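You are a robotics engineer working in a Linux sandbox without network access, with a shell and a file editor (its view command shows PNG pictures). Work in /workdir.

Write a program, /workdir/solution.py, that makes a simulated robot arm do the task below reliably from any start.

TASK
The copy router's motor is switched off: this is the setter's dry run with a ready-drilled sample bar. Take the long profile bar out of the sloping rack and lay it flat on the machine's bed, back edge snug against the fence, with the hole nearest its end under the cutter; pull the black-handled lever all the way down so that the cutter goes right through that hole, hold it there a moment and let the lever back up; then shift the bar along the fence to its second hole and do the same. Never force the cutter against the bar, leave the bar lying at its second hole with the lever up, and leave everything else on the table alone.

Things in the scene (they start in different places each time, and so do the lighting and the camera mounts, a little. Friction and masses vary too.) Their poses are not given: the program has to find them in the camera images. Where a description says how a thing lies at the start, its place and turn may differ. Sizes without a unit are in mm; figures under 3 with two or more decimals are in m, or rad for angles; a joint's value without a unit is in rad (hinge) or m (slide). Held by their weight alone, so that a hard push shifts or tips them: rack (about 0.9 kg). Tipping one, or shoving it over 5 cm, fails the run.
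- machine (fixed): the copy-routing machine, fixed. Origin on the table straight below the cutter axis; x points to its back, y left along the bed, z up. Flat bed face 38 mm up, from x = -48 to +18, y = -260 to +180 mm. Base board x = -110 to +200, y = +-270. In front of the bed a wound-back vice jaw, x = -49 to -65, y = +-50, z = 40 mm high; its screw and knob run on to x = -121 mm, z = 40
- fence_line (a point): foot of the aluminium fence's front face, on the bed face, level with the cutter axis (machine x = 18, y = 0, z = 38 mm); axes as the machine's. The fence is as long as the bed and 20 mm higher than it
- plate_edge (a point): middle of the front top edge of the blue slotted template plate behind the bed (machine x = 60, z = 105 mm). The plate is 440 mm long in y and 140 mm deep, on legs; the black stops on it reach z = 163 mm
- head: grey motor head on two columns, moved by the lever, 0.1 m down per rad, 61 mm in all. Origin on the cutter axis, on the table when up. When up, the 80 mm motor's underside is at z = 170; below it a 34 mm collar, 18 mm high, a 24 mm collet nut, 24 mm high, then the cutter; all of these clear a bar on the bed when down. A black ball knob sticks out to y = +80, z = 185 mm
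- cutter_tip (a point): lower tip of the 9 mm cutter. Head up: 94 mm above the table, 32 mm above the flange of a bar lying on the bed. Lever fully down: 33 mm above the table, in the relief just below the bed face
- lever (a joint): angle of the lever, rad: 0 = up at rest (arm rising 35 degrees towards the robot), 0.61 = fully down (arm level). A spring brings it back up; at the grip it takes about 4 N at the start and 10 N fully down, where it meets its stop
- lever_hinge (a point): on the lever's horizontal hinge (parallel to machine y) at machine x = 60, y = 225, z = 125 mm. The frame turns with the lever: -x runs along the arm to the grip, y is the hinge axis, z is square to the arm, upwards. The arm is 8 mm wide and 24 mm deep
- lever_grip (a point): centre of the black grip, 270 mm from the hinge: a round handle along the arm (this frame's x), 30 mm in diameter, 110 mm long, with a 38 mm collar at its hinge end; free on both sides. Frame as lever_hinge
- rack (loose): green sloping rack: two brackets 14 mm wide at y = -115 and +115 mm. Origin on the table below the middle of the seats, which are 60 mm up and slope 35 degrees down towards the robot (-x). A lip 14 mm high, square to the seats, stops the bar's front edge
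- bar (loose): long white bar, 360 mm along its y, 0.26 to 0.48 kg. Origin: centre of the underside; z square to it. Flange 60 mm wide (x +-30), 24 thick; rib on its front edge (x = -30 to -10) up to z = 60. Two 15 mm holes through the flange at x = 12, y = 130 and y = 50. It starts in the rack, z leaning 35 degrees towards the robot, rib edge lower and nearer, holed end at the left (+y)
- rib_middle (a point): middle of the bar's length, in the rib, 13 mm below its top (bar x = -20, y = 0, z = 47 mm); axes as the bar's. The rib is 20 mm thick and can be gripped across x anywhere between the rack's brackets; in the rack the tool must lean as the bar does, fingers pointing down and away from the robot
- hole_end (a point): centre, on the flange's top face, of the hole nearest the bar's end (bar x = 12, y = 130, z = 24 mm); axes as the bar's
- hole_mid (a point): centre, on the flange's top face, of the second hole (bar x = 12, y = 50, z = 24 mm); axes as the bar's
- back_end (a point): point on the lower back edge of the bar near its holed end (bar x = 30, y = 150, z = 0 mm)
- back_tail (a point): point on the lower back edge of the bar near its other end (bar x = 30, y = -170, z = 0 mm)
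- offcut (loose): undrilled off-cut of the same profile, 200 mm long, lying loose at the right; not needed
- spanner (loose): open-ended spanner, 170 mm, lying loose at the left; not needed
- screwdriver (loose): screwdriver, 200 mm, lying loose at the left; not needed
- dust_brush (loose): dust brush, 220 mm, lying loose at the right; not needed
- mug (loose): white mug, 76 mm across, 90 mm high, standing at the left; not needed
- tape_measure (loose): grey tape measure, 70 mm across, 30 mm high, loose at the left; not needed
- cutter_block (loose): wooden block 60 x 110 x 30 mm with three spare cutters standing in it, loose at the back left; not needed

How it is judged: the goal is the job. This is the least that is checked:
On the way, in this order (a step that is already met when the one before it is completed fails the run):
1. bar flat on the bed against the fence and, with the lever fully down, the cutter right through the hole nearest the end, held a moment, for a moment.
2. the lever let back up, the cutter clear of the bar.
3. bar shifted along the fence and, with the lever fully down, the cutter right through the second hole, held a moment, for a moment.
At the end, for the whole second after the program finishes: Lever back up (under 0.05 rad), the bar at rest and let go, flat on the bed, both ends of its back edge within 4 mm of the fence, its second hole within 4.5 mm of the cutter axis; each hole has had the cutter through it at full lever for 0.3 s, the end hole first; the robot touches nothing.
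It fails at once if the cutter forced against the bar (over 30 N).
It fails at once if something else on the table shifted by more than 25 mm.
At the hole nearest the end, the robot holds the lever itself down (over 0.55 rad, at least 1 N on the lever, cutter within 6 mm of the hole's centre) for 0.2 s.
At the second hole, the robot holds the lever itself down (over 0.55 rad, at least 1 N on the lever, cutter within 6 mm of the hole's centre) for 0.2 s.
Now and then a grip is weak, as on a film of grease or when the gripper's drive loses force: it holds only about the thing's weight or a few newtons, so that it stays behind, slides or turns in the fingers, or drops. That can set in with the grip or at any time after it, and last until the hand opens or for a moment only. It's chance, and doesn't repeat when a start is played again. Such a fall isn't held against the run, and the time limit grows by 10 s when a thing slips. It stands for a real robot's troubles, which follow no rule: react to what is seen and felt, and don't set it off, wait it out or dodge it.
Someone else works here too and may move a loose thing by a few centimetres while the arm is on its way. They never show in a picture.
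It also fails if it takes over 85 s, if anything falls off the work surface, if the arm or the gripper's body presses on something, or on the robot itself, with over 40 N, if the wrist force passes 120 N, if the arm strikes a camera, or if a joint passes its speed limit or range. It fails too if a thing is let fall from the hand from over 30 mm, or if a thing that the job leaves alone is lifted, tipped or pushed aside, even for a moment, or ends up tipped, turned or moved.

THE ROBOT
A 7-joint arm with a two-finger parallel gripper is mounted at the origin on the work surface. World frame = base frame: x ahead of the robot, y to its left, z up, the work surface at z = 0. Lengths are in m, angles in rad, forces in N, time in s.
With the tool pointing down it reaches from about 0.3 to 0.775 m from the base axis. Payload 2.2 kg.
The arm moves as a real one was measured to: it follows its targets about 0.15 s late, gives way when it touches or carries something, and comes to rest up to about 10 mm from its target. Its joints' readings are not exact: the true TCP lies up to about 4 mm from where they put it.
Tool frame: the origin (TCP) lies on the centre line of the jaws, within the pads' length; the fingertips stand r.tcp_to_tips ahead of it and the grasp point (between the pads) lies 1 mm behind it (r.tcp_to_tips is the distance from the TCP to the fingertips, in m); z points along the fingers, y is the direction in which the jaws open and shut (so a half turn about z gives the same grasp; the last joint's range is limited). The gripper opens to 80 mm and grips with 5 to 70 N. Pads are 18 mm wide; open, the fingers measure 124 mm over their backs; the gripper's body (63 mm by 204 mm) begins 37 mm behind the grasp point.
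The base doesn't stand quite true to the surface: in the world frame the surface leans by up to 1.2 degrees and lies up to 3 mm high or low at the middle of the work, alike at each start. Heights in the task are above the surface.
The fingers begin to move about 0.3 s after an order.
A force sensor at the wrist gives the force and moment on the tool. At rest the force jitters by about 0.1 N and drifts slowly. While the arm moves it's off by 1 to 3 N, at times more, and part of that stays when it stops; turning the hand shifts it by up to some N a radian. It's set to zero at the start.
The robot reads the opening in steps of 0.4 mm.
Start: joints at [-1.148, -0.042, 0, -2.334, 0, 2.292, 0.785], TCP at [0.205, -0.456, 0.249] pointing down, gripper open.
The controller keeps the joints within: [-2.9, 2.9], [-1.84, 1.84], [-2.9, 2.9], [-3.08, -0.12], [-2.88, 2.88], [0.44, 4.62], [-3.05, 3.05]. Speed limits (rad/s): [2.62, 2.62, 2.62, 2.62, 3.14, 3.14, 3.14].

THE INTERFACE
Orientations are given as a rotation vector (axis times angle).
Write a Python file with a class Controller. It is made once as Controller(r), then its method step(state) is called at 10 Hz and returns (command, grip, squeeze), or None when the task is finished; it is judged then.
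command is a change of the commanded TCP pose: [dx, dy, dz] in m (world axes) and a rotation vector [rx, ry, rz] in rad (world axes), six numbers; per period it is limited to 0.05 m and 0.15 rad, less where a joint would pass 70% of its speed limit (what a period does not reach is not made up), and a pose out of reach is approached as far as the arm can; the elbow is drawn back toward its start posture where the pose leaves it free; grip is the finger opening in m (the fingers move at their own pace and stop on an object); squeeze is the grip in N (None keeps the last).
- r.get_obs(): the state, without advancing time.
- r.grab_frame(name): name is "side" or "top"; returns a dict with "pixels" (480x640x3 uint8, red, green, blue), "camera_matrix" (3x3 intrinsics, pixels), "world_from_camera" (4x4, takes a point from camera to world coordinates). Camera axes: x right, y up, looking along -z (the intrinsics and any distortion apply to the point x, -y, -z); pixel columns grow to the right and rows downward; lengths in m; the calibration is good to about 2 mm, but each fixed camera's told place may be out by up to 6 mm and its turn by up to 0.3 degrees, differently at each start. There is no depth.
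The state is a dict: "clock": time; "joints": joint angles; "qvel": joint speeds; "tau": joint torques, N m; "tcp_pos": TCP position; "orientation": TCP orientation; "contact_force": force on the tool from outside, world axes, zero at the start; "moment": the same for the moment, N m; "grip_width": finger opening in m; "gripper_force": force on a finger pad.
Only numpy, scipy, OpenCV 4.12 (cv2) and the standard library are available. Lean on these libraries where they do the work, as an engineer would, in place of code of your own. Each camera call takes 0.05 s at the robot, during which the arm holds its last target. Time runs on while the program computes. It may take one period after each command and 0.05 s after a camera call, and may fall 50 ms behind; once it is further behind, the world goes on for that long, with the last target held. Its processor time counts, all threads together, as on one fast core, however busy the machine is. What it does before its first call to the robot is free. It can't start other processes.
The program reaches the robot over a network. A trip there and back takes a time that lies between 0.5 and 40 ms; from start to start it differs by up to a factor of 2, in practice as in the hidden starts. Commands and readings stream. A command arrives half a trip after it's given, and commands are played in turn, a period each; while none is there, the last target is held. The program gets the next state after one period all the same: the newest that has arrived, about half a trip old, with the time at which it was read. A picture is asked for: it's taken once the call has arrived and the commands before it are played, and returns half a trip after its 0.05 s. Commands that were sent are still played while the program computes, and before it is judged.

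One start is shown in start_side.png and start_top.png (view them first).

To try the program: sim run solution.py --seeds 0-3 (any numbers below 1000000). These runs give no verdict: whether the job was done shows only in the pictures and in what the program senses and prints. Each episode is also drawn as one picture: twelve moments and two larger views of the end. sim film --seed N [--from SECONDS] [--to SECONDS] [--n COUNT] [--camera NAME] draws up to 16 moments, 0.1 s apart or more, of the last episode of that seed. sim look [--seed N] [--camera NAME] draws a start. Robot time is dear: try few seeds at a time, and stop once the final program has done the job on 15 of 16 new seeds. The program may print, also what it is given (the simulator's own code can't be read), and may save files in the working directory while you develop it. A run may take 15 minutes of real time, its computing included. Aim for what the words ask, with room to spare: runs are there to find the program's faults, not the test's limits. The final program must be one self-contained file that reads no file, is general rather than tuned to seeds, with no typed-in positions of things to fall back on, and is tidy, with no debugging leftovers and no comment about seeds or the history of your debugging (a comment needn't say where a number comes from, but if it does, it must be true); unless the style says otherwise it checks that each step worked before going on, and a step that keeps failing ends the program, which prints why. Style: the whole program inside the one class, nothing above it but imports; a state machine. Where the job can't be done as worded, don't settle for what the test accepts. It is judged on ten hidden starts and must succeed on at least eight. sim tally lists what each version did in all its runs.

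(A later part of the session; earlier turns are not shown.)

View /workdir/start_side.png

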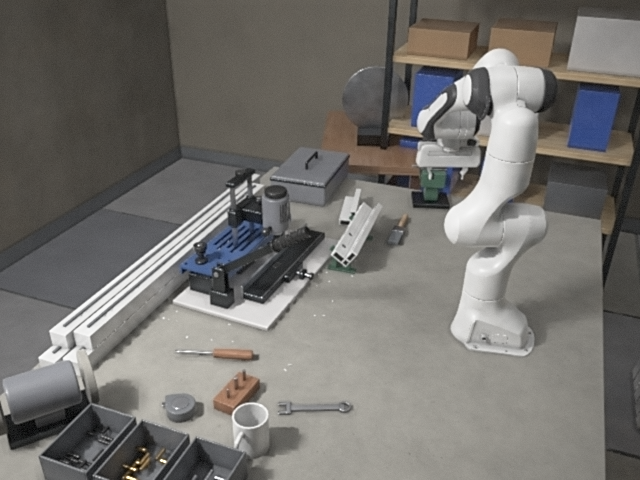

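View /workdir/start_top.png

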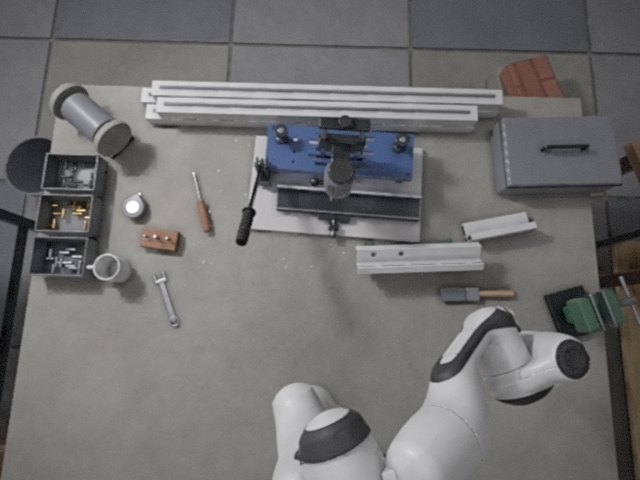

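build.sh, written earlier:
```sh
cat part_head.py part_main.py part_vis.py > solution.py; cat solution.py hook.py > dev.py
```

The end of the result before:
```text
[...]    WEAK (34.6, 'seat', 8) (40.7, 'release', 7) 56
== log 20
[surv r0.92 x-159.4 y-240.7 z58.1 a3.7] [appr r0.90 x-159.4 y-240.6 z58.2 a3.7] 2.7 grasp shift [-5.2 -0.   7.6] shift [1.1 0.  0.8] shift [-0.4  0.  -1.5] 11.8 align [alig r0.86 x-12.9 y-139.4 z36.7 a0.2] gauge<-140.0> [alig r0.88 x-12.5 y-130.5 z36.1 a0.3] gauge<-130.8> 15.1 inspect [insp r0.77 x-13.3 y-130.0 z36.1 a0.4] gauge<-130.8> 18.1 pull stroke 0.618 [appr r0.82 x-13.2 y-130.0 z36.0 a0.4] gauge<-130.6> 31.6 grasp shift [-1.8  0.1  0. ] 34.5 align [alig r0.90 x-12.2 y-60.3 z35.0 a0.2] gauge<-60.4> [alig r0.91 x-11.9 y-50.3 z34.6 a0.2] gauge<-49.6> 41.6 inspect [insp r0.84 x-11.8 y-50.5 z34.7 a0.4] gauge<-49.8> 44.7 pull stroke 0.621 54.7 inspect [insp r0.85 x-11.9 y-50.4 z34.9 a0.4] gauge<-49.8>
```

```bash
cd /workdir && sh build.sh; cat part_head.py part_main.py; sim tally
```

```bash
cd /workdir && cat part_vis.py; cat hook.py; cat sm.py
```

```text
import cv2
import numpy as np
from scipy.interpolate import PchipInterpolator
from scipy.optimize import least_squares
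from scipy.signal import find_peaks
from scipy.spatial.transform import Rotation


class Controller:
    """Dry run on the copy router: a state machine around a two-camera edge tracker.

    Poses are 4x4 matrices in metres. Each state is a generator that yields once
    per control period and returns the name of the next state.
    """

    class Fault(Exception):
        """A step did not work; the state machine recovers or gives up."""

    MM = 0.001
    PERIOD = 0.1
    CAMERAS = ("top", "side")
    EDGE_BLEED = 0.1  # pixels by which a bright face spreads over its edge

    # Machine frame.
    BED_Z = 0.038
    PLATE_CENTRE, PLATE_SIZE = (0.130, 0.0, 0.105), (0.140, 0.440)
    HINGE = (0.060, 0.225, 0.125)
    LEVER_ARM, GRIP_WIDTH = 0.270, 0.030
    LEVER_TRAVEL = 0.61
    CUTTER_AT_FLANGE = 0.32  # lever angle at which the cutter enters the hole
    SEATED_X = -0.012  # origin of a bar that lies against the fence
    HAND_Y = -0.125  # a hand on the rib keeps to the right of this, clear of the motor
    # Outline edges in mm: cameras that see it, ends, direction of the brighter side.
    MACHINE_EDGES = (
        ("top", (-110, -265, 10), (-110, -30, 10), (1, 0, 0)),  # base board
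        ("top", (-110, 30, 10), (-110, 190, 10), (1, 0, 0)),
        ("top", (-105, -270, 13), (195, -270, 13), (0, 1, 0)),
        ("top", (120, 270, 13), (195, 270, 13), (0, -1, 0)),
        ("side", (-105, 270, 0), (195, 270, 0), (0, 0, 1)),
        ("side", (-110, 50, 7), (-110, 265, 7), (0, 0, 1)),
        ("side", (-105, -270, 13), (-65, -270, 13), (0, 1, 0)),
        ("top", (-42, 180, 38), (12, 180, 38), (0, 1, 0)),  # bed
        ("top side", (-42, -260, 38), (12, -260, 38), (0, -1, 0)),
        ("top side", (-48, 60, 13), (-48, 175, 13), (0, 0, -1)),
        ("top side", (-48, -255, 13), (-48, -70, 13), (0, 0, -1)),
        ("side", (-45, 180, 13), (15, 180, 13), (0, 0, -1)),
        ("side", (38, 245, 13), (78, 245, 13), (0, 0, -1)),  # foot of the lever
        ("side", (125, 205, 13), (165, 205, 13), (0, 0, -1)),  # leg of the plate
        ("top", (120, 220, 105), (195, 220, 105), (0, 1, 0)),  # template plate
        ("top", (65, -220, 105), (195, -220, 105), (0, -1, 0)),
        ("top", (200, -150, 105), (200, -90, 105), (1, 0, 0)),
        ("top", (200, 90, 105), (200, 150, 105), (1, 0, 0)),
        ("side", (200, -40, 105), (200, 150, 105), (1, 0, 0)),
    )
    # Boxes in mm that can hide the bar: bed, motor, collet, ball knob, raised lever grip.
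    MACHINE_BOXES = (
        ((-48, -260, 0), (18, 180, 30)),
        ((-42, -44, 165), (44, 44, 290)),
        ((-14, -14, 94), (14, 14, 170)),
        ((-14, 40, 170), (14, 94, 200)),
        ((-160, 210, 230), (-105, 240, 290)),
        ((-215, 210, 270), (-160, 240, 325)),
    )

    # Bar frame.
    PROFILE = ((-30, 0), (30, 0), (30, 24), (-10, 24), (-10, 60), (-30, 60))  # x, z in mm
    BAR_BOXES = (((-30, -180, 0), (30, 180, 24)), ((-30, -180, 0), (-10, 180, 60)))
    CHAMBERS = ((10, 12), (-20, 12), (-20, 41))  # dark openings in the end faces; x, z in mm
    HALF_LENGTH = 0.181  # as the cameras see it
    HOLES_Y = (0.130, 0.050)
    HOLE_X, FLANGE_Z = 0.012, 0.024
    HOLE_SHADE = (0, 0, 0.0075)  # how far below its rim a hole's dark spot appears
    RIB_X, RIB_WIDTH, GRASP_Z = -0.020, 0.020, 0.046
    RACK_SLOPE = np.radians(35)
    RACK_Z = 0.060

    # Arm: modified Denavit-Hartenberg rows (a, d, alpha) and joint speed limits.
    LINKS = ((0, 0.333, 0), (0, 0, -90), (0, 0.316, 90), (0.0825, 0, 90),
             (-0.0825, 0.384, -90), (0, 0, 90), (0.088, 0, 90))
    JOINT_SPEEDS = np.array((2.62, 2.62, 2.62, 2.62, 3.14, 3.14, 3.14))
    FLANGE_TO_TCP = 0.211
    # Rows of spheres that cover the arm, in mm: link (7 is the tool), first and last centre, radius.
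    ARM_SPHERES = (
        (2, (0, 0, -316), (82, 0, 0), 90),
        (3, (0, 0, 0), (-82, 130, 0), 80),
        (4, (0, 20, -220), (0, 95, -60), 55),
        (4, (0, 0, 0), (0, 82, 0), 60),
        (6, (0, 0, -35), (0, 0, 85), 53),
        (7, (0, -75, -70), (0, 75, -70), 42),
        (7, (0, -38, -15), (0, 38, -15), 20),
    )

    # How far a fitted bar pose may stray from its guess: x, y, z (m), then about x, y, z (rad).
    RESTING = np.array((0.02, 0.02, 0.01, 0.002, 0.004, 0.1))
    LYING_FLAT = np.array((0.02, 0.02, 0.0001, 0.0005, 0.0005, 0.1))
    FREE = np.array((0.02, 0.02, 0.02, 0.2, 0.2, 0.2))
    GOOD_RATING, SURE_RATING = 0.5, 0.62

    # The tool leans along the rib: this keeps the forearm off the motor and the wrist bent.
    LEAN = 0.28
    PAD_HALF_WIDTH = 0.009
    OPENING, SQUEEZE = 0.060, 60
    EMPTY_WIDTH = 0.008  # fingers closer than this hold nothing
    HOVER = 0.050
    RUN_UP = 0.010  # a slide must be about this long to be free of the jerk it starts with
    TURN_WEIGHT = np.array((1, 1, 1, 0.25, 0.25, 0.25))  # weighs a turn against a shift
    NUDGES = (0, 0, 0.002, -0.002)  # tried in turn along the fence when the cutter is blocked
    MAX_FAULTS = 6

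    def __init__(self, r):
        self.bar_edges, self.bar_spots = self.model_bar()
        self.robot = r
        self.views = {}
        self.sense(r.get_obs())
        self.machine = self.bar = None
        self.lost = False  # the bar is not where self.bar says
        self.in_hand = None  # the bar's pose in the tool frame while it is held
        self.holes_done = self.blocked = self.missed_grasps = self.faults = 0
        self.failed = None  # the state that failed last

        self.goal = self.tcp  # where the tool should be
        self.past_goals = [self.goal] * 3
        self.yielding = None  # in contact: axes and a force target, or None, for each
        self.feed = np.zeros(3)  # added once to the next command
        self.zero_force()
        self.opening = self.OPENING

        self.states = {state.__name__: state for state in (
            self.survey, self.approach, self.grasp, self.carry, self.seat, self.align,
            self.release, self.inspect, self.pull, self.recover, self.search)}
        self.enter("survey")

    def step(self, state):
        self.sense(state)
        while self.task is not None:
            try:
                next(self.task)
                return self.command(), self.opening, self.SQUEEZE
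            except StopIteration as finished:
                self.enter(finished.value)
            except self.Fault as fault:
                self.faults += 1
                print(f"{state['clock']:.1f} s, {self.phase}: {fault}")
                if self.faults > self.MAX_FAULTS:
                    print(f"Giving up after {self.faults} failed steps.")
                    return None
                self.failed = self.phase
                self.enter("survey" if self.bar is None else "recover")
        return None

    def enter(self, phase):
        self.phase = phase
        self.task = self.states[phase]() if phase else None

    # -------------------------------------------------------------------- states

    def survey(self):
        """Find the machine, then the bar in the rack in front of it."""
        yield
        self.views = {}
        self.take_pictures(2)
        guess = self.guess_machine()
        self.machine = None if guess is None else self.fit_machine(guess)
        if self.machine is None:
            raise self.Fault("the machine is not to be seen")
        front = self.machine @ self.pose((-0.22, -0.10, self.RACK_Z), (0, -self.RACK_SLOPE, 0))
        rating, bar = self.search_bar(front, (0.12, 0.28), 0.45, self.RESTING)
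        if rating < self.GOOD_RATING:
            raise self.Fault("no bar in front of the machine")
        self.bar = bar
        return "approach"

    def approach(self):
        """Bring the open hand over the rib and make sure the bar is still there."""
        for _ in range(4):
            hover = self.backed_off(self.rib_grasp())
            yield from self.travel(hover)
            yield from self.settle(0.005)
            self.find_bar()
            change = self.difference(self.backed_off(self.rib_grasp()), hover)
            if np.linalg.norm(change * self.TURN_WEIGHT) < 0.012:
                return "grasp"
        raise self.Fault("the bar does not stay put")

    def grasp(self):
        """Go down over the rib and close on it; unless its height is known, feel for the flange first."""
        self.zero_force()
        across, _, up = self.bar[:3, :3].T
        on_bed = self.lies_on_bed(self.bar)
        feel = not on_bed or self.missed_grasps > 0
        if feel:
            yield from self.glide([self.moved(self.rib_grasp(), 0.004 * up)], 0.09, guard=9)
            yield from self.touch(-up, 0.018, 3.5, 0.04, "the flange")
            tips = self.robot.tcp_to_tips * np.cos(self.LEAN) + self.PAD_HALF_WIDTH * np.sin(self.LEAN)
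            self.shift_scene(up * (up @ (self.tcp - self.bar)[:3, 3] - tips - self.FLANGE_Z))
            self.stop_yielding()
        yield from self.glide([self.rib_grasp()], 0.09, guard=12)
        if feel:
            yield from self.settle_along(up, 0.005)
        yield from self.close_on(self.RIB_WIDTH, self.bar[:3, :3], (0, None, None), "the rib")
        self.shift_scene(across * (across @ (self.tcp - self.rib_grasp())[:3, 3]))
        self.in_hand = np.linalg.inv(self.rib_grasp()) @ self.bar
        self.in_hand[:3, 3] = (np.linalg.inv(self.tcp) @ self.bar)[:3, 3]
        self.missed_grasps = 0
        return "seat" if on_bed else "carry"

    def carry(self):
        """Lift the bar, level it and set it down on the bed in front of the cutter."""
        self.stop_yielding()
        start, y = self.on_machine(self.bar), self.seated(0)[1, 3] - self.RUN_UP
        cutter_gap = self.apply(np.linalg.inv(start), (0, 0, start[2, 3]))[0] - 0.030
        lift = max(0.022, 0.082 - start[2, 3] + self.HALF_LENGTH * abs(start[2, 1]) / 2)
        lifted = self.moved(start, (min(cutter_gap - 0.025, 0), 0, lift))
        height = lifted[2, 3] + 0.023
        level = self.pose((min(start[0, 3] + 0.025, -0.085), 0.7 * start[1, 3] + 0.3 * y, height),
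                          self.difference(start, np.eye(4))[3:] * (0.2, 0.2, 0.5))
        path = [lifted, level, self.pose((-0.065, y, 0.093)), self.pose((-0.050, y, self.BED_Z + 0.012))]
        if cutter_gap < 0.025:
            path.insert(0, self.moved(lifted, (0, 0, 0.010 - lift)))
        speeds = [0.12] * (len(path) - 3) + [0.25, 0.15, 0.07]
        for _ in self.glide([self.hand_for(T) for T in path], speeds, guard=18):
            risen = (self.tcp @ self.in_hand - self.bar)[2, 3]
            if risen < 0.004 and self.state["gripper_force"] < 0.75 * self.SQUEEZE:
                raise self.Fault("the grip is too weak to lift the bar")
            yield
        yield from self.touch(-self.machine[:3, 2], 0.02, 1, 0.04, "the bed")
        return "seat"

    def seat(self):
        """Press the bar flat on the bed, then push it back against the fence."""
        axes = self.machine[:3, :3]
        yield from self.press(axes, (None, None, 4), 2)
        square = self.hand_for(self.pose(self.on_machine(self.goal @ self.in_hand)[:3, 3]))
        if np.linalg.norm(self.difference(square, self.goal)[3:]) > 0.03:
            self.yielding = axes, (0, None, 4)
            yield from self.glide([square], 0.05)
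            self.yielding = axes, (None, None, 4)
        yield from self.touch(axes[:, 0], 0.025, 7, 0.07, "the fence")
        yield from self.press(axes, (-8, None, 3), 0)
        if not self.lies_on_bed(self.bar):
            error = (self.tcp @ self.in_hand - self.machine @ self.seated(0))[:3, 3] @ axes
            self.shift_scene(axes @ np.clip(error * (1, 0, 1), -0.006, 0.006))
        return "align"

    def align(self):
        """Slide the bar along the fence until the cameras see the hole under the cutter."""
        axes = self.machine[:3, :3]
        wanted = self.seated(self.holes_done)[1, 3]
        if self.lies_on_bed(self.bar):
            self.bar = self.tcp @ self.in_hand
        else:
            self.look_while_holding()
        for _ in range(3):
            hand = self.on_machine(self.tcp)[1, 3]
            offset = wanted - self.on_machine(self.bar)[1, 3]
            if abs(offset) < 0.001 or hand + offset > self.HAND_Y + 0.01:
                break
            if offset < 0.6 * self.RUN_UP:
                yield from self.slide_to(hand + offset - self.RUN_UP)
            yield from self.slide_to(hand + offset)
            self.yielding = axes, (-5, 0, 2)
            yield from self.wait(0.2)
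            self.look_while_holding()
        return "release"

    def release(self):
        """Take the load off the bar, open the hand and lift it clear."""
        self.yielding = self.machine[:3, :3], (-3, 0, 0)
        yield from self.wait(0.2)
        yield from self.let_go()
        offset = self.seated(self.holes_done)[1, 3] - self.on_machine(self.bar)[1, 3]
        return "inspect" if abs(offset) < 0.003 else "approach"

    def inspect(self):
        """From beside the lever, check the bar before each stroke and after the last one."""
        yield from self.stand_clear()
        self.find_bar(2)
        finished = self.holes_done == len(self.HOLES_Y)
        miss = abs(self.on_machine(self.bar)[1, 3] - self.seated(self.holes_done)[1, 3])
        gap = self.fence_gap(self.fit_bar(self.bar, self.LYING_FLAT, (2.0, 1.2), ("top",)))
        if not self.lies_on_bed(self.bar) or miss > (0.003 if finished else 0.0017) or gap > 0.004:
            raise self.Fault(f"the bar is {miss / self.MM:.1f} mm off its place "
                             f"and {gap / self.MM:.1f} mm from the fence")
        if finished:
            print("Both holes done.")
            return None
        return "pull"

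    def pull(self):
        """Pull the lever to its stop, hold it there and guide it back up."""
        self.zero_force()
        yield from self.glide([self.backed_off(self.lever_grasp()), self.lever_grasp()], 0.11, guard=12)
        yield from self.close_on(self.GRIP_WIDTH, self.lever_frame(0)[:3, :3], (None, 0, None), "the lever")
        self.stop_yielding()
        rest = self.goal
        reached = yield from self.stroke(rest)
        if reached > self.LEVER_TRAVEL - 0.1:
            yield from self.press(self.lever_frame(self.LEVER_TRAVEL)[:3, :3], (0, 0, 16), 2)
            yield from self.wait(0.6)
            reached = self.lever_angle(self.tcp) - self.lever_angle(rest)
        done = reached > self.LEVER_TRAVEL - 0.035 and self.state["grip_width"] > self.EMPTY_WIDTH
        self.stop_yielding()
        for angle in reached - self.ease(reached / 0.6, 0.3) * 0.6:
            self.follow_lever(rest, angle)
            yield
        yield from self.settle_along(self.lever_frame(0)[:3, 2], 0.006)
        yield from self.let_go()
        if not done:
            self.blocked += abs(reached - self.CUTTER_AT_FLANGE) < 0.04
            raise self.Fault(f"the lever stopped at {reached:.2f} rad")
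< truncated lines 311-342 >
....on_machine(bar)[:3, 2]
        if up[2] < 0.55 or up[0] > 0.45:
            print("Giving up: the bar has rolled over, so that the hand cannot get at its rib.")
            return None
        self.bar, self.lost = bar, False
        return "approach"

    # ---------------------------------------------------------- parts of the job

    def seated(self, hole):
        """Machine-frame pose of the bar against the fence with a hole under the cutter."""
        y = self.NUDGES[self.blocked % len(self.NUDGES)] - self.HOLES_Y[min(hole, 1)]
        return self.pose((self.SEATED_X, y, self.BED_Z))

    def hand_for(self, bar):
        """Tool pose that puts the held bar at a machine-frame pose."""
        return self.machine @ bar @ np.linalg.inv(self.in_hand)

    def backed_off(self, tool):
        return tool @ self.pose((0, 0, -self.HOVER))

    def shift_scene(self, shift):
        """Move everything seen, cameras included, to where the arm has felt it to be."""
        self.machine, self.bar = self.moved(self.machine, shift), self.moved(self.bar, shift)
        for view in self.views.values():
            view["pose"] = self.moved(view["pose"], shift)

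    def lies_on_bed(self, bar):
        bar = self.on_machine(bar)
        return bar[2, 2] > 0.99 and abs(bar[2, 3] - self.BED_Z) < 0.007 and bar[0, 3] > -0.06

    def rib_grasp(self):
        """Tool pose on the rib: at the middle to lift, further right to slide past the motor."""
        y = -0.02 * (self.missed_grasps % 3)
        if self.lies_on_bed(self.bar):
            y += self.HAND_Y - 0.02 - max(self.on_machine(self.bar)[1, 3], self.seated(self.holes_done)[1, 3])
        half_turn = np.array((1, -1, 0)) * np.pi / np.sqrt(2)
        return (self.bar @ self.pose((self.RIB_X, np.clip(y, -0.16, 0), self.GRASP_Z), (self.LEAN, 0, 0))
                @ self.pose(rotvec=half_turn))

    def stand_clear(self):
        """Wait above and to the left of the lever's grip, where the arm hides none of the bed."""
        yield from self.travel(self.backed_off(self.lever_grasp()) @ self.pose((0, -0.035, -0.015)))
        yield from self.settle(0.008)

    def lever_frame(self, angle):
        return self.machine @ self.pose(self.HINGE, (0, self.LEVER_TRAVEL - angle, 0))

    def lever_grasp(self):
        return self.lever_frame(0) @ self.pose((-self.LEVER_ARM, 0, -0.003), (np.pi, 0, 0))

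    def lever_angle(self, tool):
        x, _, z = self.apply(np.linalg.inv(self.lever_frame(0)), tool[:3, 3])
        return np.arctan2(-z, -x)

    def follow_lever(self, rest, angle):
        """Aim the hand along the lever's arc, yielding along the arm and along the hinge."""
        frame = self.lever_frame(angle)
        self.goal = frame @ np.linalg.inv(self.lever_frame(0)) @ rest
        self.yielding = frame[:3, :3], (0, 0, None)

    def stroke(self, rest):
        """Pull until the lever resists, creeping where the cutter enters; return the angle reached."""
        angle, speed, surplus = 0.0, 0.0, []
        while True:
            reached = self.lever_angle(self.tcp) - self.lever_angle(rest)
            spring = 4 + 6 * reached / self.LEVER_TRAVEL
            surplus.append(self.lever_frame(reached)[:3, 2] @ self.force - spring)
            rise = surplus[-1] - np.percentile(surplus[-12:], 70)
            resists = reached > 0.2 and rise > (3 if speed < 0.012 else 6) or surplus[-1] > 9
            if resists or self.state["grip_width"] < self.EMPTY_WIDTH or angle > self.LEVER_TRAVEL + 0.15:
                return reached
            if reached < self.CUTTER_AT_FLANGE + 0.025:
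                limit = max(0.35 * (self.CUTTER_AT_FLANGE - 0.018 - angle), 0.004)
            else:
                limit = max(0.35 * (self.LEVER_TRAVEL - 0.01 - angle), 0.007)
            speed = min(speed + 0.012, limit, 0.05)
            angle += speed
            self.follow_lever(rest, angle)
            yield

    def slide_to(self, y):
        """Slide the held bar along the fence until the hand is at this machine y, then brake."""
        axes = self.machine[:3, :3]
        sign = np.sign(y - self.on_machine(self.tcp)[1, 3])
        direction, advance, feed = sign * axes[:, 1], 0.0, 0.0
        for _ in range(50):
            remaining = sign * (y - self.on_machine(self.tcp)[1, 3])
            if remaining < 1.2 * advance + 0.0001:
                self.feed = -0.003 * direction
                yield
                return
            feed = np.clip(0.17 * (remaining - 2.5 * advance), 0.0005, min(feed + 0.003, 0.008))
            slack = max(1.5 + self.force @ direction, 0) if advance < 0.0002 else 0
            self.feed = (feed + 0.0005 * slack) * direction
            self.yielding = axes, (-5, self.force @ axes[:, 1], 2)
            before = self.tcp
            yield
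            self.watch(30)
            advance = direction @ (self.tcp - before)[:3, 3]
        raise self.Fault("the bar does not slide")

    def look_while_holding(self):
        self.take_pictures()
        self.bar = self.tcp @ self.in_hand
        if not self.measure_at_fence():
            raise self.Fault("the bar is not seen along the fence")
        self.in_hand = np.linalg.inv(self.tcp) @ self.bar

    def measure_at_fence(self):
        """Measure a bar that is thought to lie along the fence; say whether it does."""
        guess = self.machine @ self.pose((self.SEATED_X, self.on_machine(self.bar)[1, 3], self.BED_Z))
        rating, bar = self.search_bar(guess, (0, 0.096), 0, self.RESTING, keep=1)
        if rating < self.GOOD_RATING or self.fence_gap(bar) > 0.006 or not self.lies_on_bed(bar):
            return False
        self.bar = self.machine @ self.pose((self.SEATED_X, self.gauge(self.on_machine(bar)[1, 3]), self.BED_Z))
        return True

    def fence_gap(self, bar):
        """The wider of the gaps between the fence and the two ends of the bar."""
        return self.SEATED_X - self.apply(self.on_machine(bar), ((0, 0.17, 0), (0, -0.17, 0)))[:, 0].min()

    def find_bar(self, frames=1):
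        """Find the resting bar where it was, or a few centimetres from there."""
        self.take_pictures(frames)
        if self.lies_on_bed(self.bar) and self.fence_gap(self.bar) < 0.006 and self.measure_at_fence():
            return
        rating, bar = self.search_bar(self.bar, (0.06, 0.064), 0.25, self.RESTING)
        self.lost = rating < self.GOOD_RATING
        if self.lost:
            raise self.Fault("the bar is not where it was")
        self.bar = bar

    # -------------------------------------------------------------------- motion

    def sense(self, state):
        self.state = state
        self.tcp = self.pose(state["tcp_pos"], state["orientation"])

    def zero_force(self):
        self.tare = self.state["contact_force"], self.state["moment"]

    @property
    def force(self):
        return self.state["contact_force"] - self.tare[0]

    @property
    def moment(self):
        """Moment on the tool about the TCP."""
        return self.state["moment"] - self.tare[1] - self.FLANGE_TO_TCP * np.cross(self.tcp[:3, 2], self.force)

    def command(self):
        """The goal's step plus a share of the position error, or of the force error in contact."""
        error = np.mean([self.difference(goal, self.tcp) for goal in self.past_goals[:2]], axis=0)
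        speed = np.linalg.norm(self.difference(self.past_goals[2], self.past_goals[0]) * self.TURN_WEIGHT) / 2
        trim = 0.27 * np.clip(1.5 - speed / 0.006, 0, 1) * error
        if self.yielding:
            axes, targets = self.yielding
            trim[3:] = axes[:, 2] * np.clip(0.008 * self.moment @ axes[:, 2], -0.008, 0.008)
            for axis, target in zip(axes.T, targets):
                if target is not None:
                    give = np.clip(0.00025 * (self.force @ axis - target), -0.002, 0.002)
                    trim[:3] += (give - trim[:3] @ axis) * axis
        trim[:3] += self.feed
        self.feed = np.zeros(3)
        command = self.difference(self.goal, self.past_goals[2]) + trim
        self.past_goals = self.past_goals[1:] + [self.goal]
        return command

    def stop_yielding(self):
        """Go back to position control from where the tool is."""
        self.yielding = None
        self.goal = self.tcp
        self.past_goals = [self.goal] * 3

    def ease(self, duration, ramp):
        """Progress, once per period, through a move of this duration at full speed, with ramps added."""
        steps = int((duration + ramp) / self.PERIOD) + 1
        t = (np.arange(steps) + 0.5) * self.PERIOD
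        speed = np.minimum(np.minimum(t, steps * self.PERIOD - t), ramp)
        return duration * np.cumsum(speed) / speed.sum()

    def wait(self, seconds):
        for _ in range(round(seconds / self.PERIOD)):
            yield

    def watch(self, guard):
        if self.in_hand is not None and self.state["grip_width"] < self.EMPTY_WIDTH:
            raise self.Fault("the bar has slipped out of the hand")
        if np.linalg.norm(self.force) > guard:
            raise self.Fault("something is in the way")

    def glide(self, poses, speed, guard=25):
        """Move smoothly through the poses at one speed, or one for each; slower where a joint needs it."""
        start = self.goal
        knots = np.array([self.difference(T, start) for T in (start, *poses)])
        lengths = np.linalg.norm(np.diff(knots, axis=0) * self.TURN_WEIGHT, axis=1) + 1e-6
        path = PchipInterpolator(np.r_[0, np.cumsum(lengths)], knots)
        stations = np.linspace(0, lengths.sum(), int(lengths.sum() / 0.012) + 2)
        speeds = np.interp(stations[1:], np.cumsum(lengths), np.broadcast_to(speed, len(poses)))
        joints, times = self.state["joints"], [0.0]
        for stride, fastest in zip(np.diff(path(stations), axis=0), speeds):
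            turn = np.linalg.pinv(self.jacobian(joints)) @ stride
            joints = joints + turn
            times.append(times[-1] + max(stations[1] / fastest, np.max(np.abs(turn) / self.JOINT_SPEEDS) / 0.55))
        for point in path(np.interp(self.ease(times[-1], 0.2 + 0.6 * speeds[0]), times, stations)):
            self.goal = self.moved(start, point[:3], point[3:])
            yield
            self.watch(guard)

    def travel(self, target):
        """Move the empty hand to a pose, passing in front of the motor and over the lever."""
        self.zero_force()
        here, there = self.on_machine(self.goal), self.on_machine(target)
        via = []
        if (here[2, 3] > 0.27) != (there[2, 3] > 0.27):
            low, high = sorted((here, there), key=lambda T: T[2, 3])
            turn = self.difference(high, low)[3:]
            front = min(low[0, 3], -0.14), min(low[1, 3], -0.11), 0.23
            for share, position in ((0.15, front), (0.7, (-0.17, 0.09, 0.37))):
                via.append(self.machine @ self.moved(low, position - low[:3, 3], share * turn))
            via = via if here is low else via[::-1]
        elif there[2, 3] < 0.27 and np.linalg.norm(here[:3, 3] - there[:3, 3]) > 0.1:
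            via = [self.moved(target, (0, 0, 0.035))]
        yield from self.glide([*via, target], 0.38 if via else 0.15)

    def settle(self, tolerance):
        """Wait until the tool rests at its goal."""
        for _ in range(12):
            before = self.tcp
            yield
            error = np.linalg.norm(self.difference(self.goal, self.tcp) * self.TURN_WEIGHT)
            if error < tolerance and np.linalg.norm((self.tcp - before)[:3, 3]) < tolerance / 2:
                return

    def settle_along(self, axis, tolerance):
        """Wait until the tool is at its goal along one axis, helping it on while it sticks."""
        for _ in range(25):
            before = self.tcp
            yield
            error, advance = axis @ (self.goal - self.tcp)[:3, 3], axis @ (self.tcp - before)[:3, 3]
            if abs(error) < tolerance:
                return
            if abs(advance) < 0.0002:
                self.feed = 0.002 * np.sign(error) * axis

    def touch(self, direction, speed, force, reach, what):
        """Creep in a direction until something pushes back."""
        for _ in range(int(reach / speed / self.PERIOD)):
            if -self.force @ direction > force:
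                return
            self.goal = self.moved(self.goal, direction * speed * self.PERIOD)
            yield
            self.watch(35)
        raise self.Fault(f"{what} was not reached")

    def press(self, axes, targets, index):
        """Yield to the force targets until the tool rests firmly along one of the axes."""
        self.yielding = axes, targets
        axis, steady = axes[:, index], 0
        for _ in range(30):
            before = self.tcp
            yield
            self.watch(35)
            firm = self.force @ axis / targets[index] > 0.75
            steady = steady + 1 if firm and abs(axis @ (self.tcp - before)[:3, 3]) < 0.0003 else 0
            if steady == 2:
                return
        raise self.Fault("nothing firm to press against")

    def close_on(self, width, axes, targets, what):
        """Close the fingers, letting the hand centre itself on the thing."""
        self.opening = 0.0
        yield from self.wait(0.4)
        self.yielding = axes, targets
        for _ in range(12):
            before = self.state["grip_width"]
            yield
            if before < width + 0.008 and before - self.state["grip_width"] < 0.0005:
                break
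        if abs(self.state["grip_width"] - width) > 0.003:
            raise self.Fault(f"the fingers did not close on {what}")

    def let_go(self):
        """Open the fingers and draw the hand back along them."""
        self.opening, self.in_hand = self.OPENING, None
        for _ in range(12):
            yield
            if self.state["grip_width"] > self.OPENING - 0.02:
                break
        self.stop_yielding()
        self.zero_force()
        yield from self.glide([self.backed_off(self.goal)], 0.15)

version 1, grab.py: 12 runs, on seeds 0-11; peak wrist force 0 N, highest fall 0 mm, largest shift of a thing to be left alone 0 mm
version 2, exp1.py: 1 runs, on seeds 0; peak wrist force 21 N, highest fall 0 mm, largest shift of a thing to be left alone 0 mm
version 3, dev.py: 1 runs, on seeds 0; peak wrist force 31 N, highest fall 0 mm, largest shift of a thing to be left alone 1 mm
version 4, dev.py: 3 runs, on seeds 1-3; peak wrist force 22 N, highest fall 0 mm, largest shift of a thing to be left alone 1 mm
version 5, drop.py: 10 runs, on seeds 4-13; peak wrist force 20 N, highest fall 44 mm, largest shift of a thing to be left alone 27 mm
version 6, drop.py: 4 runs, on seeds 14-17; peak wrist force 24 N, highest fall 43 mm, largest shift of a thing to be left alone 5 mm
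version 7, dev.py: 4 runs, on seeds 15-18; peak wrist force 22 N, highest fall 0 mm, largest shift of a thing to be left alone 1 mm
The program as it stands hasn't run.
```

```text
    # ------------------------------------------------------------------ geometry

    @staticmethod
    def pose(position=(0, 0, 0), rotvec=(0, 0, 0)):
        T = np.eye(4)
        T[:3, :3] = cv2.Rodrigues(np.array(rotvec, float))[0]
        T[:3, 3] = position
        return T

    @staticmethod
    def apply(T, points):
        return np.asarray(points) @ T[:3, :3].T + T[:3, 3]

    @staticmethod
    def difference(A, B):
        """Shift and rotation vector, in world axes, that take pose B to pose A."""
        turn = Rotation.from_matrix(A[:3, :3] @ B[:3, :3].T).as_rotvec()
        return np.r_[A[:3, 3] - B[:3, 3], turn]

    def moved(self, T, shift, turn=(0, 0, 0)):
        """Pose T shifted, and turned about its own origin, in world axes."""
        result = self.pose(T[:3, 3] + shift, turn)
        result[:3, :3] = result[:3, :3] @ T[:3, :3]
        return result

    def on_machine(self, T):
        return np.linalg.inv(self.machine) @ T

    def link_frames(self, joints):
        frames = [np.eye(4)]
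        for (a, d, alpha), angle in zip(self.LINKS, joints):
            twist = self.pose((a, 0, 0), (np.radians(alpha), 0, 0))
            frames.append(frames[-1] @ twist @ self.pose((0, 0, d), (0, 0, angle)))
        return np.array(frames[1:])

    def jacobian(self, joints):
        frames = self.link_frames(joints)
        axes, tcp = frames[:, :3, 2], self.apply(frames[-1], (0, 0, self.FLANGE_TO_TCP))
        return np.c_[np.cross(axes, tcp - frames[:, :3, 3]), axes].T

    # -------------------------------------------------------------------- vision

    def take_pictures(self, count=1):
        """Average a few frames per camera; keep linear and logarithmic greys and the arm's mask."""
        for name in self.CAMERAS:
            frames = [self.robot.grab_frame(name) for _ in range(count)]
            rgb = sum(f["pixels"].astype(np.float32) for f in frames) / count
            grey = cv2.cvtColor(rgb, cv2.COLOR_RGB2GRAY)
            view = self.views.setdefault(
                name, {"K": frames[0]["camera_matrix"], "pose": frames[0]["world_from_camera"]})
            view["rgb"] = rgb
            view["linear"] = cv2.GaussianBlur(cv2.pow(grey / 255, 2.0), (0, 0), 0.6)
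            view["log"] = cv2.GaussianBlur(cv2.log(grey + 30), (0, 0), 0.9)
        self.sense(self.robot.get_obs())
        self.spheres = centres, radii = self.arm_spheres()
        for view in self.views.values():
            view["clear"] = np.ones_like(view["log"])
            sizes = view["K"][0, 0] * radii / np.linalg.norm(centres - view["pose"][:3, 3], axis=1)
            for (u, v), size in zip(self.project(view, centres), sizes):
                cv2.circle(view["clear"], (int(u), int(v)), int(size), 0, cv2.FILLED)

    @staticmethod
    def project(view, points):
        local = (points - view["pose"][:3, 3]) @ view["pose"][:3, :3]
        return view["K"][:2, 2] + view["K"][0, 0] * local[..., :2] * (-1, 1) / local[..., 2:]

    @staticmethod
    def sample(image, pixels):
        grid = pixels.astype(np.float32).reshape(len(pixels), -1, 2)
        values = cv2.remap(image, grid, None, cv2.INTER_CUBIC, borderMode=cv2.BORDER_REPLICATE)
        return values.reshape(pixels.shape[:-1])

    def edge_pixels(self, view, T, points, along, bright):
        """Pixels of edge points of a body at T, and image normals towards the bright side."""
        pixels = self.project(view, self.apply(T, points))
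        tangent = self.project(view, self.apply(T, points + self.MM * along)) - pixels
        side = self.project(view, self.apply(T, points + self.MM * bright)) - pixels
        normals = tangent[:, ::-1] * (1, -1) / np.linalg.norm(tangent, axis=1, keepdims=True)
        return pixels, normals * np.sign((side * normals).sum(1, keepdims=True))

    def contrast(self, view, pixels, normals):
        """Saturated brightness step, -1 to 1, across each edge point."""
        step = self.sample(view["log"], pixels + normals) - self.sample(view["log"], pixels - normals)
        return np.tanh(step / 0.08)

    def snap(self, view, pixels, normals, reach):
        """Move edge points along their normals to the steepest rise; flag those that found one."""
        offsets = np.arange(-reach, reach + 0.01, 0.1)
        across = normals[:, None]
        line = pixels[:, None] + offsets[:, None] * across
        high = self.sample(view["linear"], line + 0.7 * across)
        low = self.sample(view["linear"], line - 0.7 * across)
        best = np.arange(len(pixels)), (high - low).argmax(1)
        found = (best[1] > 0) & (best[1] < len(offsets) - 1) & (high[best] > 1.10 * low[best])
        return line[best] + self.EDGE_BLEED * normals, found

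    @staticmethod
    def soften(errors):
        """Pixel errors as residuals that give outliers little say."""
        return errors / (1 + (errors / 0.5) ** 2) ** 0.35

    def guess_machine(self):
        """Rough machine pose from the blue patch that is most like the template plate, or None."""
        view = self.views["top"]
        K, camera = view["K"], view["pose"]
        red, green, blue = cv2.split(cv2.GaussianBlur(view["rgb"], (0, 0), 1))
        blueness = (blue - (red + green) / 2) / (green + 20)
        blueness -= np.median(blueness[::4, ::4])
        guess, least = None, 0.07
        for threshold in (0.35, 0.27, 0.2, 0.15, 0.11, 0.08):
            mask = cv2.morphologyEx(np.uint8(blueness > threshold), cv2.MORPH_OPEN, np.ones((3, 3)))
            count, labels = cv2.connectedComponents(cv2.dilate(mask, np.ones((5, 35))))
            rows, columns = np.nonzero(mask)
            for label in range(1, count):
                v, u = (part[labels[rows, columns] == label] for part in (rows, columns))
                rays = np.c_[u - K[0, 2], K[1, 2] - v, np.full(len(u), -K[0, 0])] @ camera[:3, :3].T
                points = camera[:3, 3] + rays * (self.PLATE_CENTRE[2] - camera[2, 3]) / rays[:, 2:]
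                centre, size, angle = cv2.minAreaRect(points[:, :2].astype(np.float32))
                misfit = np.abs(np.sort(size) - self.PLATE_SIZE).sum()
                if misfit < least:
                    least, yaw = misfit, np.radians((angle + 45) % 90 - 45)
                    guess = self.pose((*centre, 0), (0, 0, yaw)) @ self.pose((-self.PLATE_CENTRE[0], 0, 0))
        return guess

    def fit_machine(self, guess):
        """Fit the machine's pose together with the small errors of both camera mounts."""
        models = []
        for name in self.CAMERAS:
            rows = []
            for cameras, a, b, bright in self.MACHINE_EDGES:
                if name in cameras:
                    length = np.linalg.norm(np.subtract(b, a))
                    rows += [(p * self.MM, np.subtract(b, a) / length, bright)
                             for p in np.linspace(a, b, int(min(length / 4, 25)))]
            models.append(np.array(rows).transpose(1, 0, 2))
        spread = np.r_[0.05, 0.05, 0.006, 0.01, 0.01, 0.1, [0.003] * 12]

        def unpack(x):
            views = [{**self.views[name], "pose": self.views[name]["pose"] @ self.pose(e[:3], e[3:])}
                     for name, e in zip(self.CAMERAS, x[6:].reshape(2, 6))]
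            return guess @ self.pose(x[:3], x[3:6]), views

        def errors(x):
            T, views = unpack(x)
            return np.concatenate([((self.project(view, self.apply(T, points)) - seen) * normals).sum(1)
                                   for view, (points, seen, normals) in zip(views, matches)])

        def slide(view, T, model):
            """Best agreement over whole-pixel shifts of the model, and the shifted edge pixels."""
            pixels, normals = self.edge_pixels(view, T, *model)
            shifted = pixels + np.mgrid[-11:12, -11:12].reshape(2, -1).T[:, None]
            score = self.contrast(view, shifted, normals).mean(1)
            return score.max(), shifted[score.argmax()]

        turned = [self.moved(guess, (0, 0, 0), (0, 0, yaw)) for yaw in np.linspace(-0.048, 0.048, 13)]
        guess = max(turned, key=lambda T: slide(self.views["top"], T, models[0])[0])
        x = np.zeros(18)
        for stage, reach in enumerate((2.5, 2.0, 1.5)):
            T, views = unpack(x)
            matches = []
            for view, model in zip(views, models):
                pixels, normals = self.edge_pixels(view, T, *model)
                if stage == 0:
                    pixels = slide(view, T, model)[1]
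                seen, found = self.snap(view, pixels, normals, reach)
                matches.append((model[0][found], seen[found], normals[found]))
            x = least_squares(lambda x: np.r_[self.soften(errors(x)), x / spread], x,
                              x_scale=spread, ftol=1e-4).x
        if (np.abs(errors(x)) < 0.8).sum() < 0.4 * sum(model.shape[1] for model in models):
            return None
        T, views = unpack(x)
        self.views = dict(zip(self.CAMERAS, views))
        return T

    def model_bar(self):
        """Points on the bar's outer edges with the edge direction and both face normals."""
        corners = np.insert(np.array(self.PROFILE) * self.MM, 1, 0, axis=1)
        sides = np.roll(corners, -1, axis=0) - corners
        lengths = np.linalg.norm(sides, axis=1)
        sides /= lengths[:, None]
        y = np.array((0.0, 1.0, 0.0))
        faces = np.cross(y, sides)
        rows = []
        for i, corner in enumerate(corners):
            if np.cross(faces[i], faces[i - 1])[1] > 0:
                rows += [(corner + s * y, y, faces[i - 1], faces[i]) for s in np.linspace(-0.172, 0.172, 30)]
            for end in (-1, 1):
                rows += [(corner + s * sides[i] + end * self.HALF_LENGTH * y, sides[i], end * y, faces[i])
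                         for s in np.arange(0.004, lengths[i] - 0.003, 0.003)]
        edges = np.array(rows).transpose(1, 0, 2)
        spots = [((self.HOLE_X, hole, self.FLANGE_Z), (0, 0, 1)) for hole in self.HOLES_Y]
        spots += [((x * self.MM, end * self.HALF_LENGTH, z * self.MM), end * y)
                  for x, z in self.CHAMBERS for end in (-1, 1)]
        return edges, np.array(spots).transpose(1, 0, 2)

    def arm_spheres(self):
        """Centres and radii of spheres that cover the arm and the hand."""
        frames = [*self.link_frames(self.state["joints"]), self.tcp]
        centres = [self.apply(frames[link], np.linspace(a, b, 6) * self.MM) for link, a, b, _ in self.ARM_SPHERES]
        return np.concatenate(centres), np.repeat([row[3] * self.MM for row in self.ARM_SPHERES], 6)

    def behind_boxes(self, T, boxes, eye, points, shrink=0.0):
        """Which world points are hidden from the eye by boxes given in frame T."""
        inverse = np.linalg.inv(T)
        start = self.apply(inverse, points)
        ray = self.apply(inverse, eye) - start + 1e-9
        low, high = np.array(boxes).transpose(1, 0, 2)[:, :, None] * self.MM
        a, b = (low + shrink - start) / ray, (high - shrink - start) / ray
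        return (np.maximum(np.minimum(a, b).max(2), 0) < np.maximum(a, b).min(2)).any(0)

    def in_sight(self, view, bar, points):
        """Which points of the bar neither the bar, the machine nor the arm hides."""
        eye, points = view["pose"][:3, 3], self.apply(bar, points)
        rays = (points - eye) / np.linalg.norm(points - eye, axis=1, keepdims=True)
        centres, radii = self.spheres
        depth = rays @ (centres - eye).T
        hidden = ((((centres - eye) ** 2).sum(1) - depth ** 2 < radii ** 2)
                  & (depth < np.linalg.norm(points - eye, axis=1, keepdims=True))).any(1)
        hidden |= self.behind_boxes(bar, self.BAR_BOXES, eye, points, shrink=0.0003)
        return ~(hidden | self.behind_boxes(self.machine, self.MACHINE_BOXES, eye, points))

    def outline(self, view, bar, occlusion=True):
        """Points, directions and inward sides of the bar's outline in one view."""
        points, along, first, second = self.bar_edges
        eye = view["pose"][:3, 3]
        rays = self.apply(np.linalg.inv(bar), eye) - points
        keep = (rays * first).sum(1) * (rays * second).sum(1) < 0
        beyond = self.apply(bar, points + 0.002 * (first + second) - 0.4 * rays)
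        keep &= ~self.behind_boxes(bar, self.BAR_BOXES, eye, beyond)
        if occlusion:
            keep &= self.in_sight(view, bar, points)
        return points[keep], along[keep], -(first + second)[keep]

    def fit_bar(self, guess, spread, reaches=(3.0, 2.0, 1.3), cameras=CAMERAS):
        """Refine a bar pose; spread is how far each of its six freedoms is trusted to vary."""
        def unpack(x):
            return guess @ self.pose(x[:3], x[3:])

        def residuals(x):
            T = unpack(x)
            errors = [((self.project(view, self.apply(T, points)) - seen) * normals).sum(1)
                      for view, points, seen, normals in matches]
            return np.r_[self.soften(np.concatenate(errors)), x / spread]

        x = np.zeros(6)
        for reach in reaches:
            matches = []
            for view in (self.views[name] for name in cameras):
                model = self.outline(view, unpack(x))
                if len(model[0]):
                    pixels, normals = self.edge_pixels(view, unpack(x), *model)
                    seen, found = self.snap(view, pixels, normals, reach)
                    matches.append((view, model[0][found], seen[found], normals[found]))
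            if matches:
                x = least_squares(residuals, x, x_scale=spread, ftol=1e-3, max_nfev=12).x
        return unpack(x)

    def facing_spots(self, view, bar):
        """The holes and end openings that face a camera."""
        spots, facing = self.bar_spots
        rays = self.apply(np.linalg.inv(bar), view["pose"][:3, 3]) - spots
        return spots[(rays * facing).sum(1) > 0.45 * np.linalg.norm(rays, axis=1)]

    def darkness(self, view, pixels):
        """How much darker than its surroundings each pixel is, -1 to 1."""
        ring = np.array([(3.3 * np.cos(a), 3.3 * np.sin(a)) for a in np.arange(6) * np.pi / 3])
        around = self.sample(view["log"], pixels[..., None, :] + ring).mean(-1)
        return np.tanh((around - self.sample(view["log"], pixels)) / 0.12)

    def rate_bar(self, bar):
        """Agreement, up to 1, of the pictures with the bar's long edges, ends and openings."""
        total, weight = 0.0, 0.5
        for view in self.views.values():
            groups = []
            model = self.outline(view, bar)
            if len(model[0]):
                pixels, normals = self.edge_pixels(view, bar, *model)
                seen, found = self.snap(view, pixels, normals, 1.5)
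                good = found & (np.linalg.norm(seen - pixels, axis=1) < 0.9)
                lengthwise = np.abs(model[1][:, 1]) > 0.5
                groups += [(good[lengthwise], 1 / 30), (good[~lengthwise], 1 / 35)]
            spots = self.facing_spots(view, bar)
            spots = spots[self.in_sight(view, bar, spots)]
            if len(spots):
                groups.append((self.darkness(view, self.project(view, self.apply(bar, spots))), 0.3))
            total += sum(values.sum() * each for values, each in groups)
            weight += sum(len(values) * each for values, each in groups)
        return total / weight

    def scan(self, bar, shifts, cameras):
        """Score and pose of the world shift of the bar that agrees best with the pictures."""
        score = np.zeros(len(shifts))
        for view in (self.views[name] for name in cameras):
            model = [part[::3] for part in self.outline(view, bar, occlusion=False)]
            normals = self.edge_pixels(view, bar, *model)[1]
            pixels = self.project(view, self.apply(bar, model[0]) + shifts[:, None])
            score += (self.contrast(view, pixels, normals) * self.sample(view["clear"], pixels)).mean(1)
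            spots = self.facing_spots(view, bar)
            if len(spots):
                pixels = self.project(view, self.apply(bar, spots) + shifts[:, None])
                score += 0.08 * (self.darkness(view, pixels) * self.sample(view["clear"], pixels)).sum(1)
        return score.max(), self.moved(bar, shifts[score.argmax()])

    def peaks(self, centre, reach, yaw_reach):
        """Score and pose of the best place in the top view for each turn of a bar on the table."""
        grid = np.mgrid[-reach[0]:reach[0] + 1e-6:0.006, -reach[1]:reach[1] + 1e-6:0.008, 0:1]
        shifts = grid.reshape(3, -1).T @ self.machine[:3, :3].T
        turned = (self.moved(centre, (0, 0, 0), yaw * self.machine[:3, 2])
                  for yaw in np.arange(-yaw_reach, yaw_reach + 1e-6, 0.05))
        return [self.scan(bar, shifts, ("top",)) for bar in turned]

    @staticmethod
    def best(scored, count):
        return [pose for _, pose in sorted(scored, key=lambda pair: -pair[0])[:count]]

    def best_fit(self, guesses, spread):
        fits = [self.fit_bar(guess, spread) for guess in guesses]
        return max(((self.rate_bar(bar), bar) for bar in fits), key=lambda pair: pair[0])

    def search_bar(self, centre, reach, yaw_reach, spread, keep=3):
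        """Rating and pose of the best fit around a pose, shifted and turned on the table."""
        return self.best_fit([centre, *self.best(self.peaks(centre, reach, yaw_reach), keep)], spread)

    def search_fallen_bar(self, position):
        """Rating and pose of a bar in any attitude: its place from above, the rest from both views."""
        middle = self.pose((0.005, 0, -0.025))  # from the middle of the profile to the bar's origin
        level = self.moved(self.machine, np.r_[position[:2], 0.06] - self.machine[:3, 3])
        peaks = []
        for roll in (-0.3, -1.2):
            row = self.peaks(level @ self.pose(rotvec=(0, roll, 0)) @ middle, (0.19, 0.16), 0.8)
            summits = find_peaks([score for score, _ in row], distance=3)[0]
            peaks += self.best([row[i] for i in summits], 2)
        guesses = []
        for peak in peaks:
            centre = self.on_machine(peak @ np.linalg.inv(middle))
            place = self.machine @ self.pose(centre[:3, 3], (0, 0, np.arctan2(-centre[0, 1], centre[1, 1])))
            ray = self.views["top"]["pose"][:3, 3] - place[:3, 3]
            grid = np.mgrid[-0.008:0.009:0.004, -0.008:0.009:0.008, -0.04:0.051:0.006].reshape(3, -1).T
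            shifts = grid @ np.array([place[:3, 0], place[:3, 1], ray / ray[2]])
            attitudes = (self.pose(rotvec=(pitch, 0, 0)) @ self.pose(rotvec=(0, roll, 0))
                         for pitch in np.linspace(-0.24, 0.24, 7) for roll in np.radians(np.arange(-180, 180, 22.5)))
            guesses += self.best([self.scan(place @ T @ middle, shifts, self.CAMERAS) for T in attitudes], 5)
        return self.best_fit([self.best_fit(guesses, self.FREE)[1]], self.FREE)

    def gauge(self, y):
        """Refine the bar's place along the fence from its ends and holes in the top view."""
        view, bar = self.views["top"], self.machine @ self.pose((self.SEATED_X, y, self.BED_Z))
        across, along = np.eye(3)[:2]
        offsets = []
        for end in (-1, 1):
            for first, last, z in ((-6, 26, 24), (-27, -13, 60)):
                points = np.linspace((first, 0, z), (last, 0, z), 9) * self.MM + end * self.HALF_LENGTH * along
                pixels, normals = self.edge_pixels(view, bar, points, across, -end * along)
                seen, found = self.snap(view, pixels, normals, 1.5)
                found &= self.in_sight(view, bar, points)
                per_mm = self.project(view, self.apply(bar, points + self.MM * along)) - pixels
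                if found.sum() >= 4:
                    offsets.append(np.median((((seen - pixels) * normals).sum(1) / (per_mm * normals).sum(1))[found]))
        disc = np.mgrid[-11:12, -11:12, 0:1].reshape(3, -1).T
        disc = disc[np.linalg.norm(disc, axis=1) < 11.5]
        for hole in self.HOLES_Y:
            points = disc * self.MM + (self.HOLE_X, hole, self.FLANGE_Z)
            if self.in_sight(view, bar, points).all():
                light = self.sample(view["linear"], self.project(view, self.apply(bar, points - self.HOLE_SHADE)))
                dark = np.maximum(0.85 - light / np.percentile(light, 75), 0)
                if dark.max() > 0.2:
                    offsets += [np.average(disc[:, 1], weights=dark)] * 2
        if not offsets:
            return y
        offsets = np.sort(offsets)
        return y + self.MM * offsets[np.abs(offsets - offsets[len(offsets) // 2]) < 2.5].mean()


import pickle as _pk, os as _os, time as _t
_Base=Controller
def _claim():
    for k in range(len(_os.listdir('logs')),999):
        try: open('logs/%03d.pkl'%k,'xb').close();return 'logs/%03d.pkl'%k
        except FileExistsError: pass
class Controller(_Base):
    def __init__(s,r):
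        s.L={'steps':[],'pics':[],'notes':[]};s.id=None
        _Base.__init__(s,r)
        _os.makedirs('logs',exist_ok=True);s.id=_claim();print(s.id);s.seq=[]
    def d(s,T):
        T=s.on_machine(T);return ' '.join('%.1f'%v for v in np.r_[T[:3,3]*1e3,Rotation.from_matrix(T[:3,:3]).as_euler('ZXY',degrees=True)])
    def note(s,t): s.L['notes'].append('%.1f %s: %s'%(s.state['clock'],s.phase,t))
    def enter(s,p):
        _Base.enter(s,p);s.note('enter')
    def take_pictures(s,count=1):
        _Base.take_pictures(s,count)
        s.L['pics'].append(dict(state=s.state,phase=s.phase,rgb={n:np.uint8(v['rgb']+.5) for n,v in s.views.items()},bar=s.bar,in_hand=None if s.in_hand is None else s.in_hand.copy(),hole=s.holes_done,machine=s.machine,views={n:{k:v[k] for k in ('K','pose')} for n,v in s.views.items()}));s.note('pic %d'%(len(s.L['pics'])-1))
    def rate_bar(s,b):
        r=_Base.rate_bar(s,b);s.note('   rate %.2f  %s'%(r,s.d(b)));return r
    def stroke(s,rest):
        r=yield from _Base.stroke(s,rest);s.note('stroke %s'%(r,));return r
    def save(s):
        s.L['machine']=s.machine;s.L['views']={n:{k:v[k] for k in ('K','pose')} for n,v in s.views.items()};_pk.dump(s.L,open(s.id,'wb'))
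    def step(s,st):
        try: out=_Base.step(s,st)
        except Exception:
            s.save();raise
        s.L['steps'].append(dict(st,phase=s.phase,goal=s.goal,tare=s.tare[0],M=s.machine,mom=s.moment,yl=s.yielding is not None,op=s.opening))
        if out is None or len(s.L['steps'])%25==0: s.save()
        return out
    def shift_scene(s,d):
        _Base.shift_scene(s,d);s.note('shift %s'%(d*1e3).round(1))
    def gauge(s,y):
        y=_Base.gauge(s,y);s.note('gauge<%.1f>'%(y*1e3));return y
import sys,pickle,numpy as np
for k in eval(sys.argv[1]):
    L=pickle.load(open('logs/%03d.pkl'%k,'rb'));print('== log',k)
    out=[];best=None
    for n in L['notes']+['0 x: enter']:
        if ' rate ' in n:
            w=n.split()
            if best is None or float(w[3])>float(best[3]): best=w
            continue
        if best: out.append('[%s r%s x%s y%s z%s a%s]'%(best[1][:4],*best[3:8]));best=None
        if 'enter' in n and n.split()[1][:-1] in ('grasp','pull','align','recover','search','inspect'): out.append(n.split(':')[0])
        elif 'stroke' in n: out.append('stroke '+n.split()[-1][:5])
        elif 'shift' in n or 'gauge' in n: out.append(n.split(': ')[1])
    print(' '.join(out))
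    w=[(round(s['clock'],1),s['phase'],round(s['gripper_force'])) for a,s in zip(L['steps'],L['steps'][1:]) if s['op']==0 and abs(a['grip_width']-s['grip_width'])<.0005 and .015<s['grip_width']<.033 and s['gripper_force']<50]
    if w: print('   WEAK',w[0],w[-1],len(w))
```

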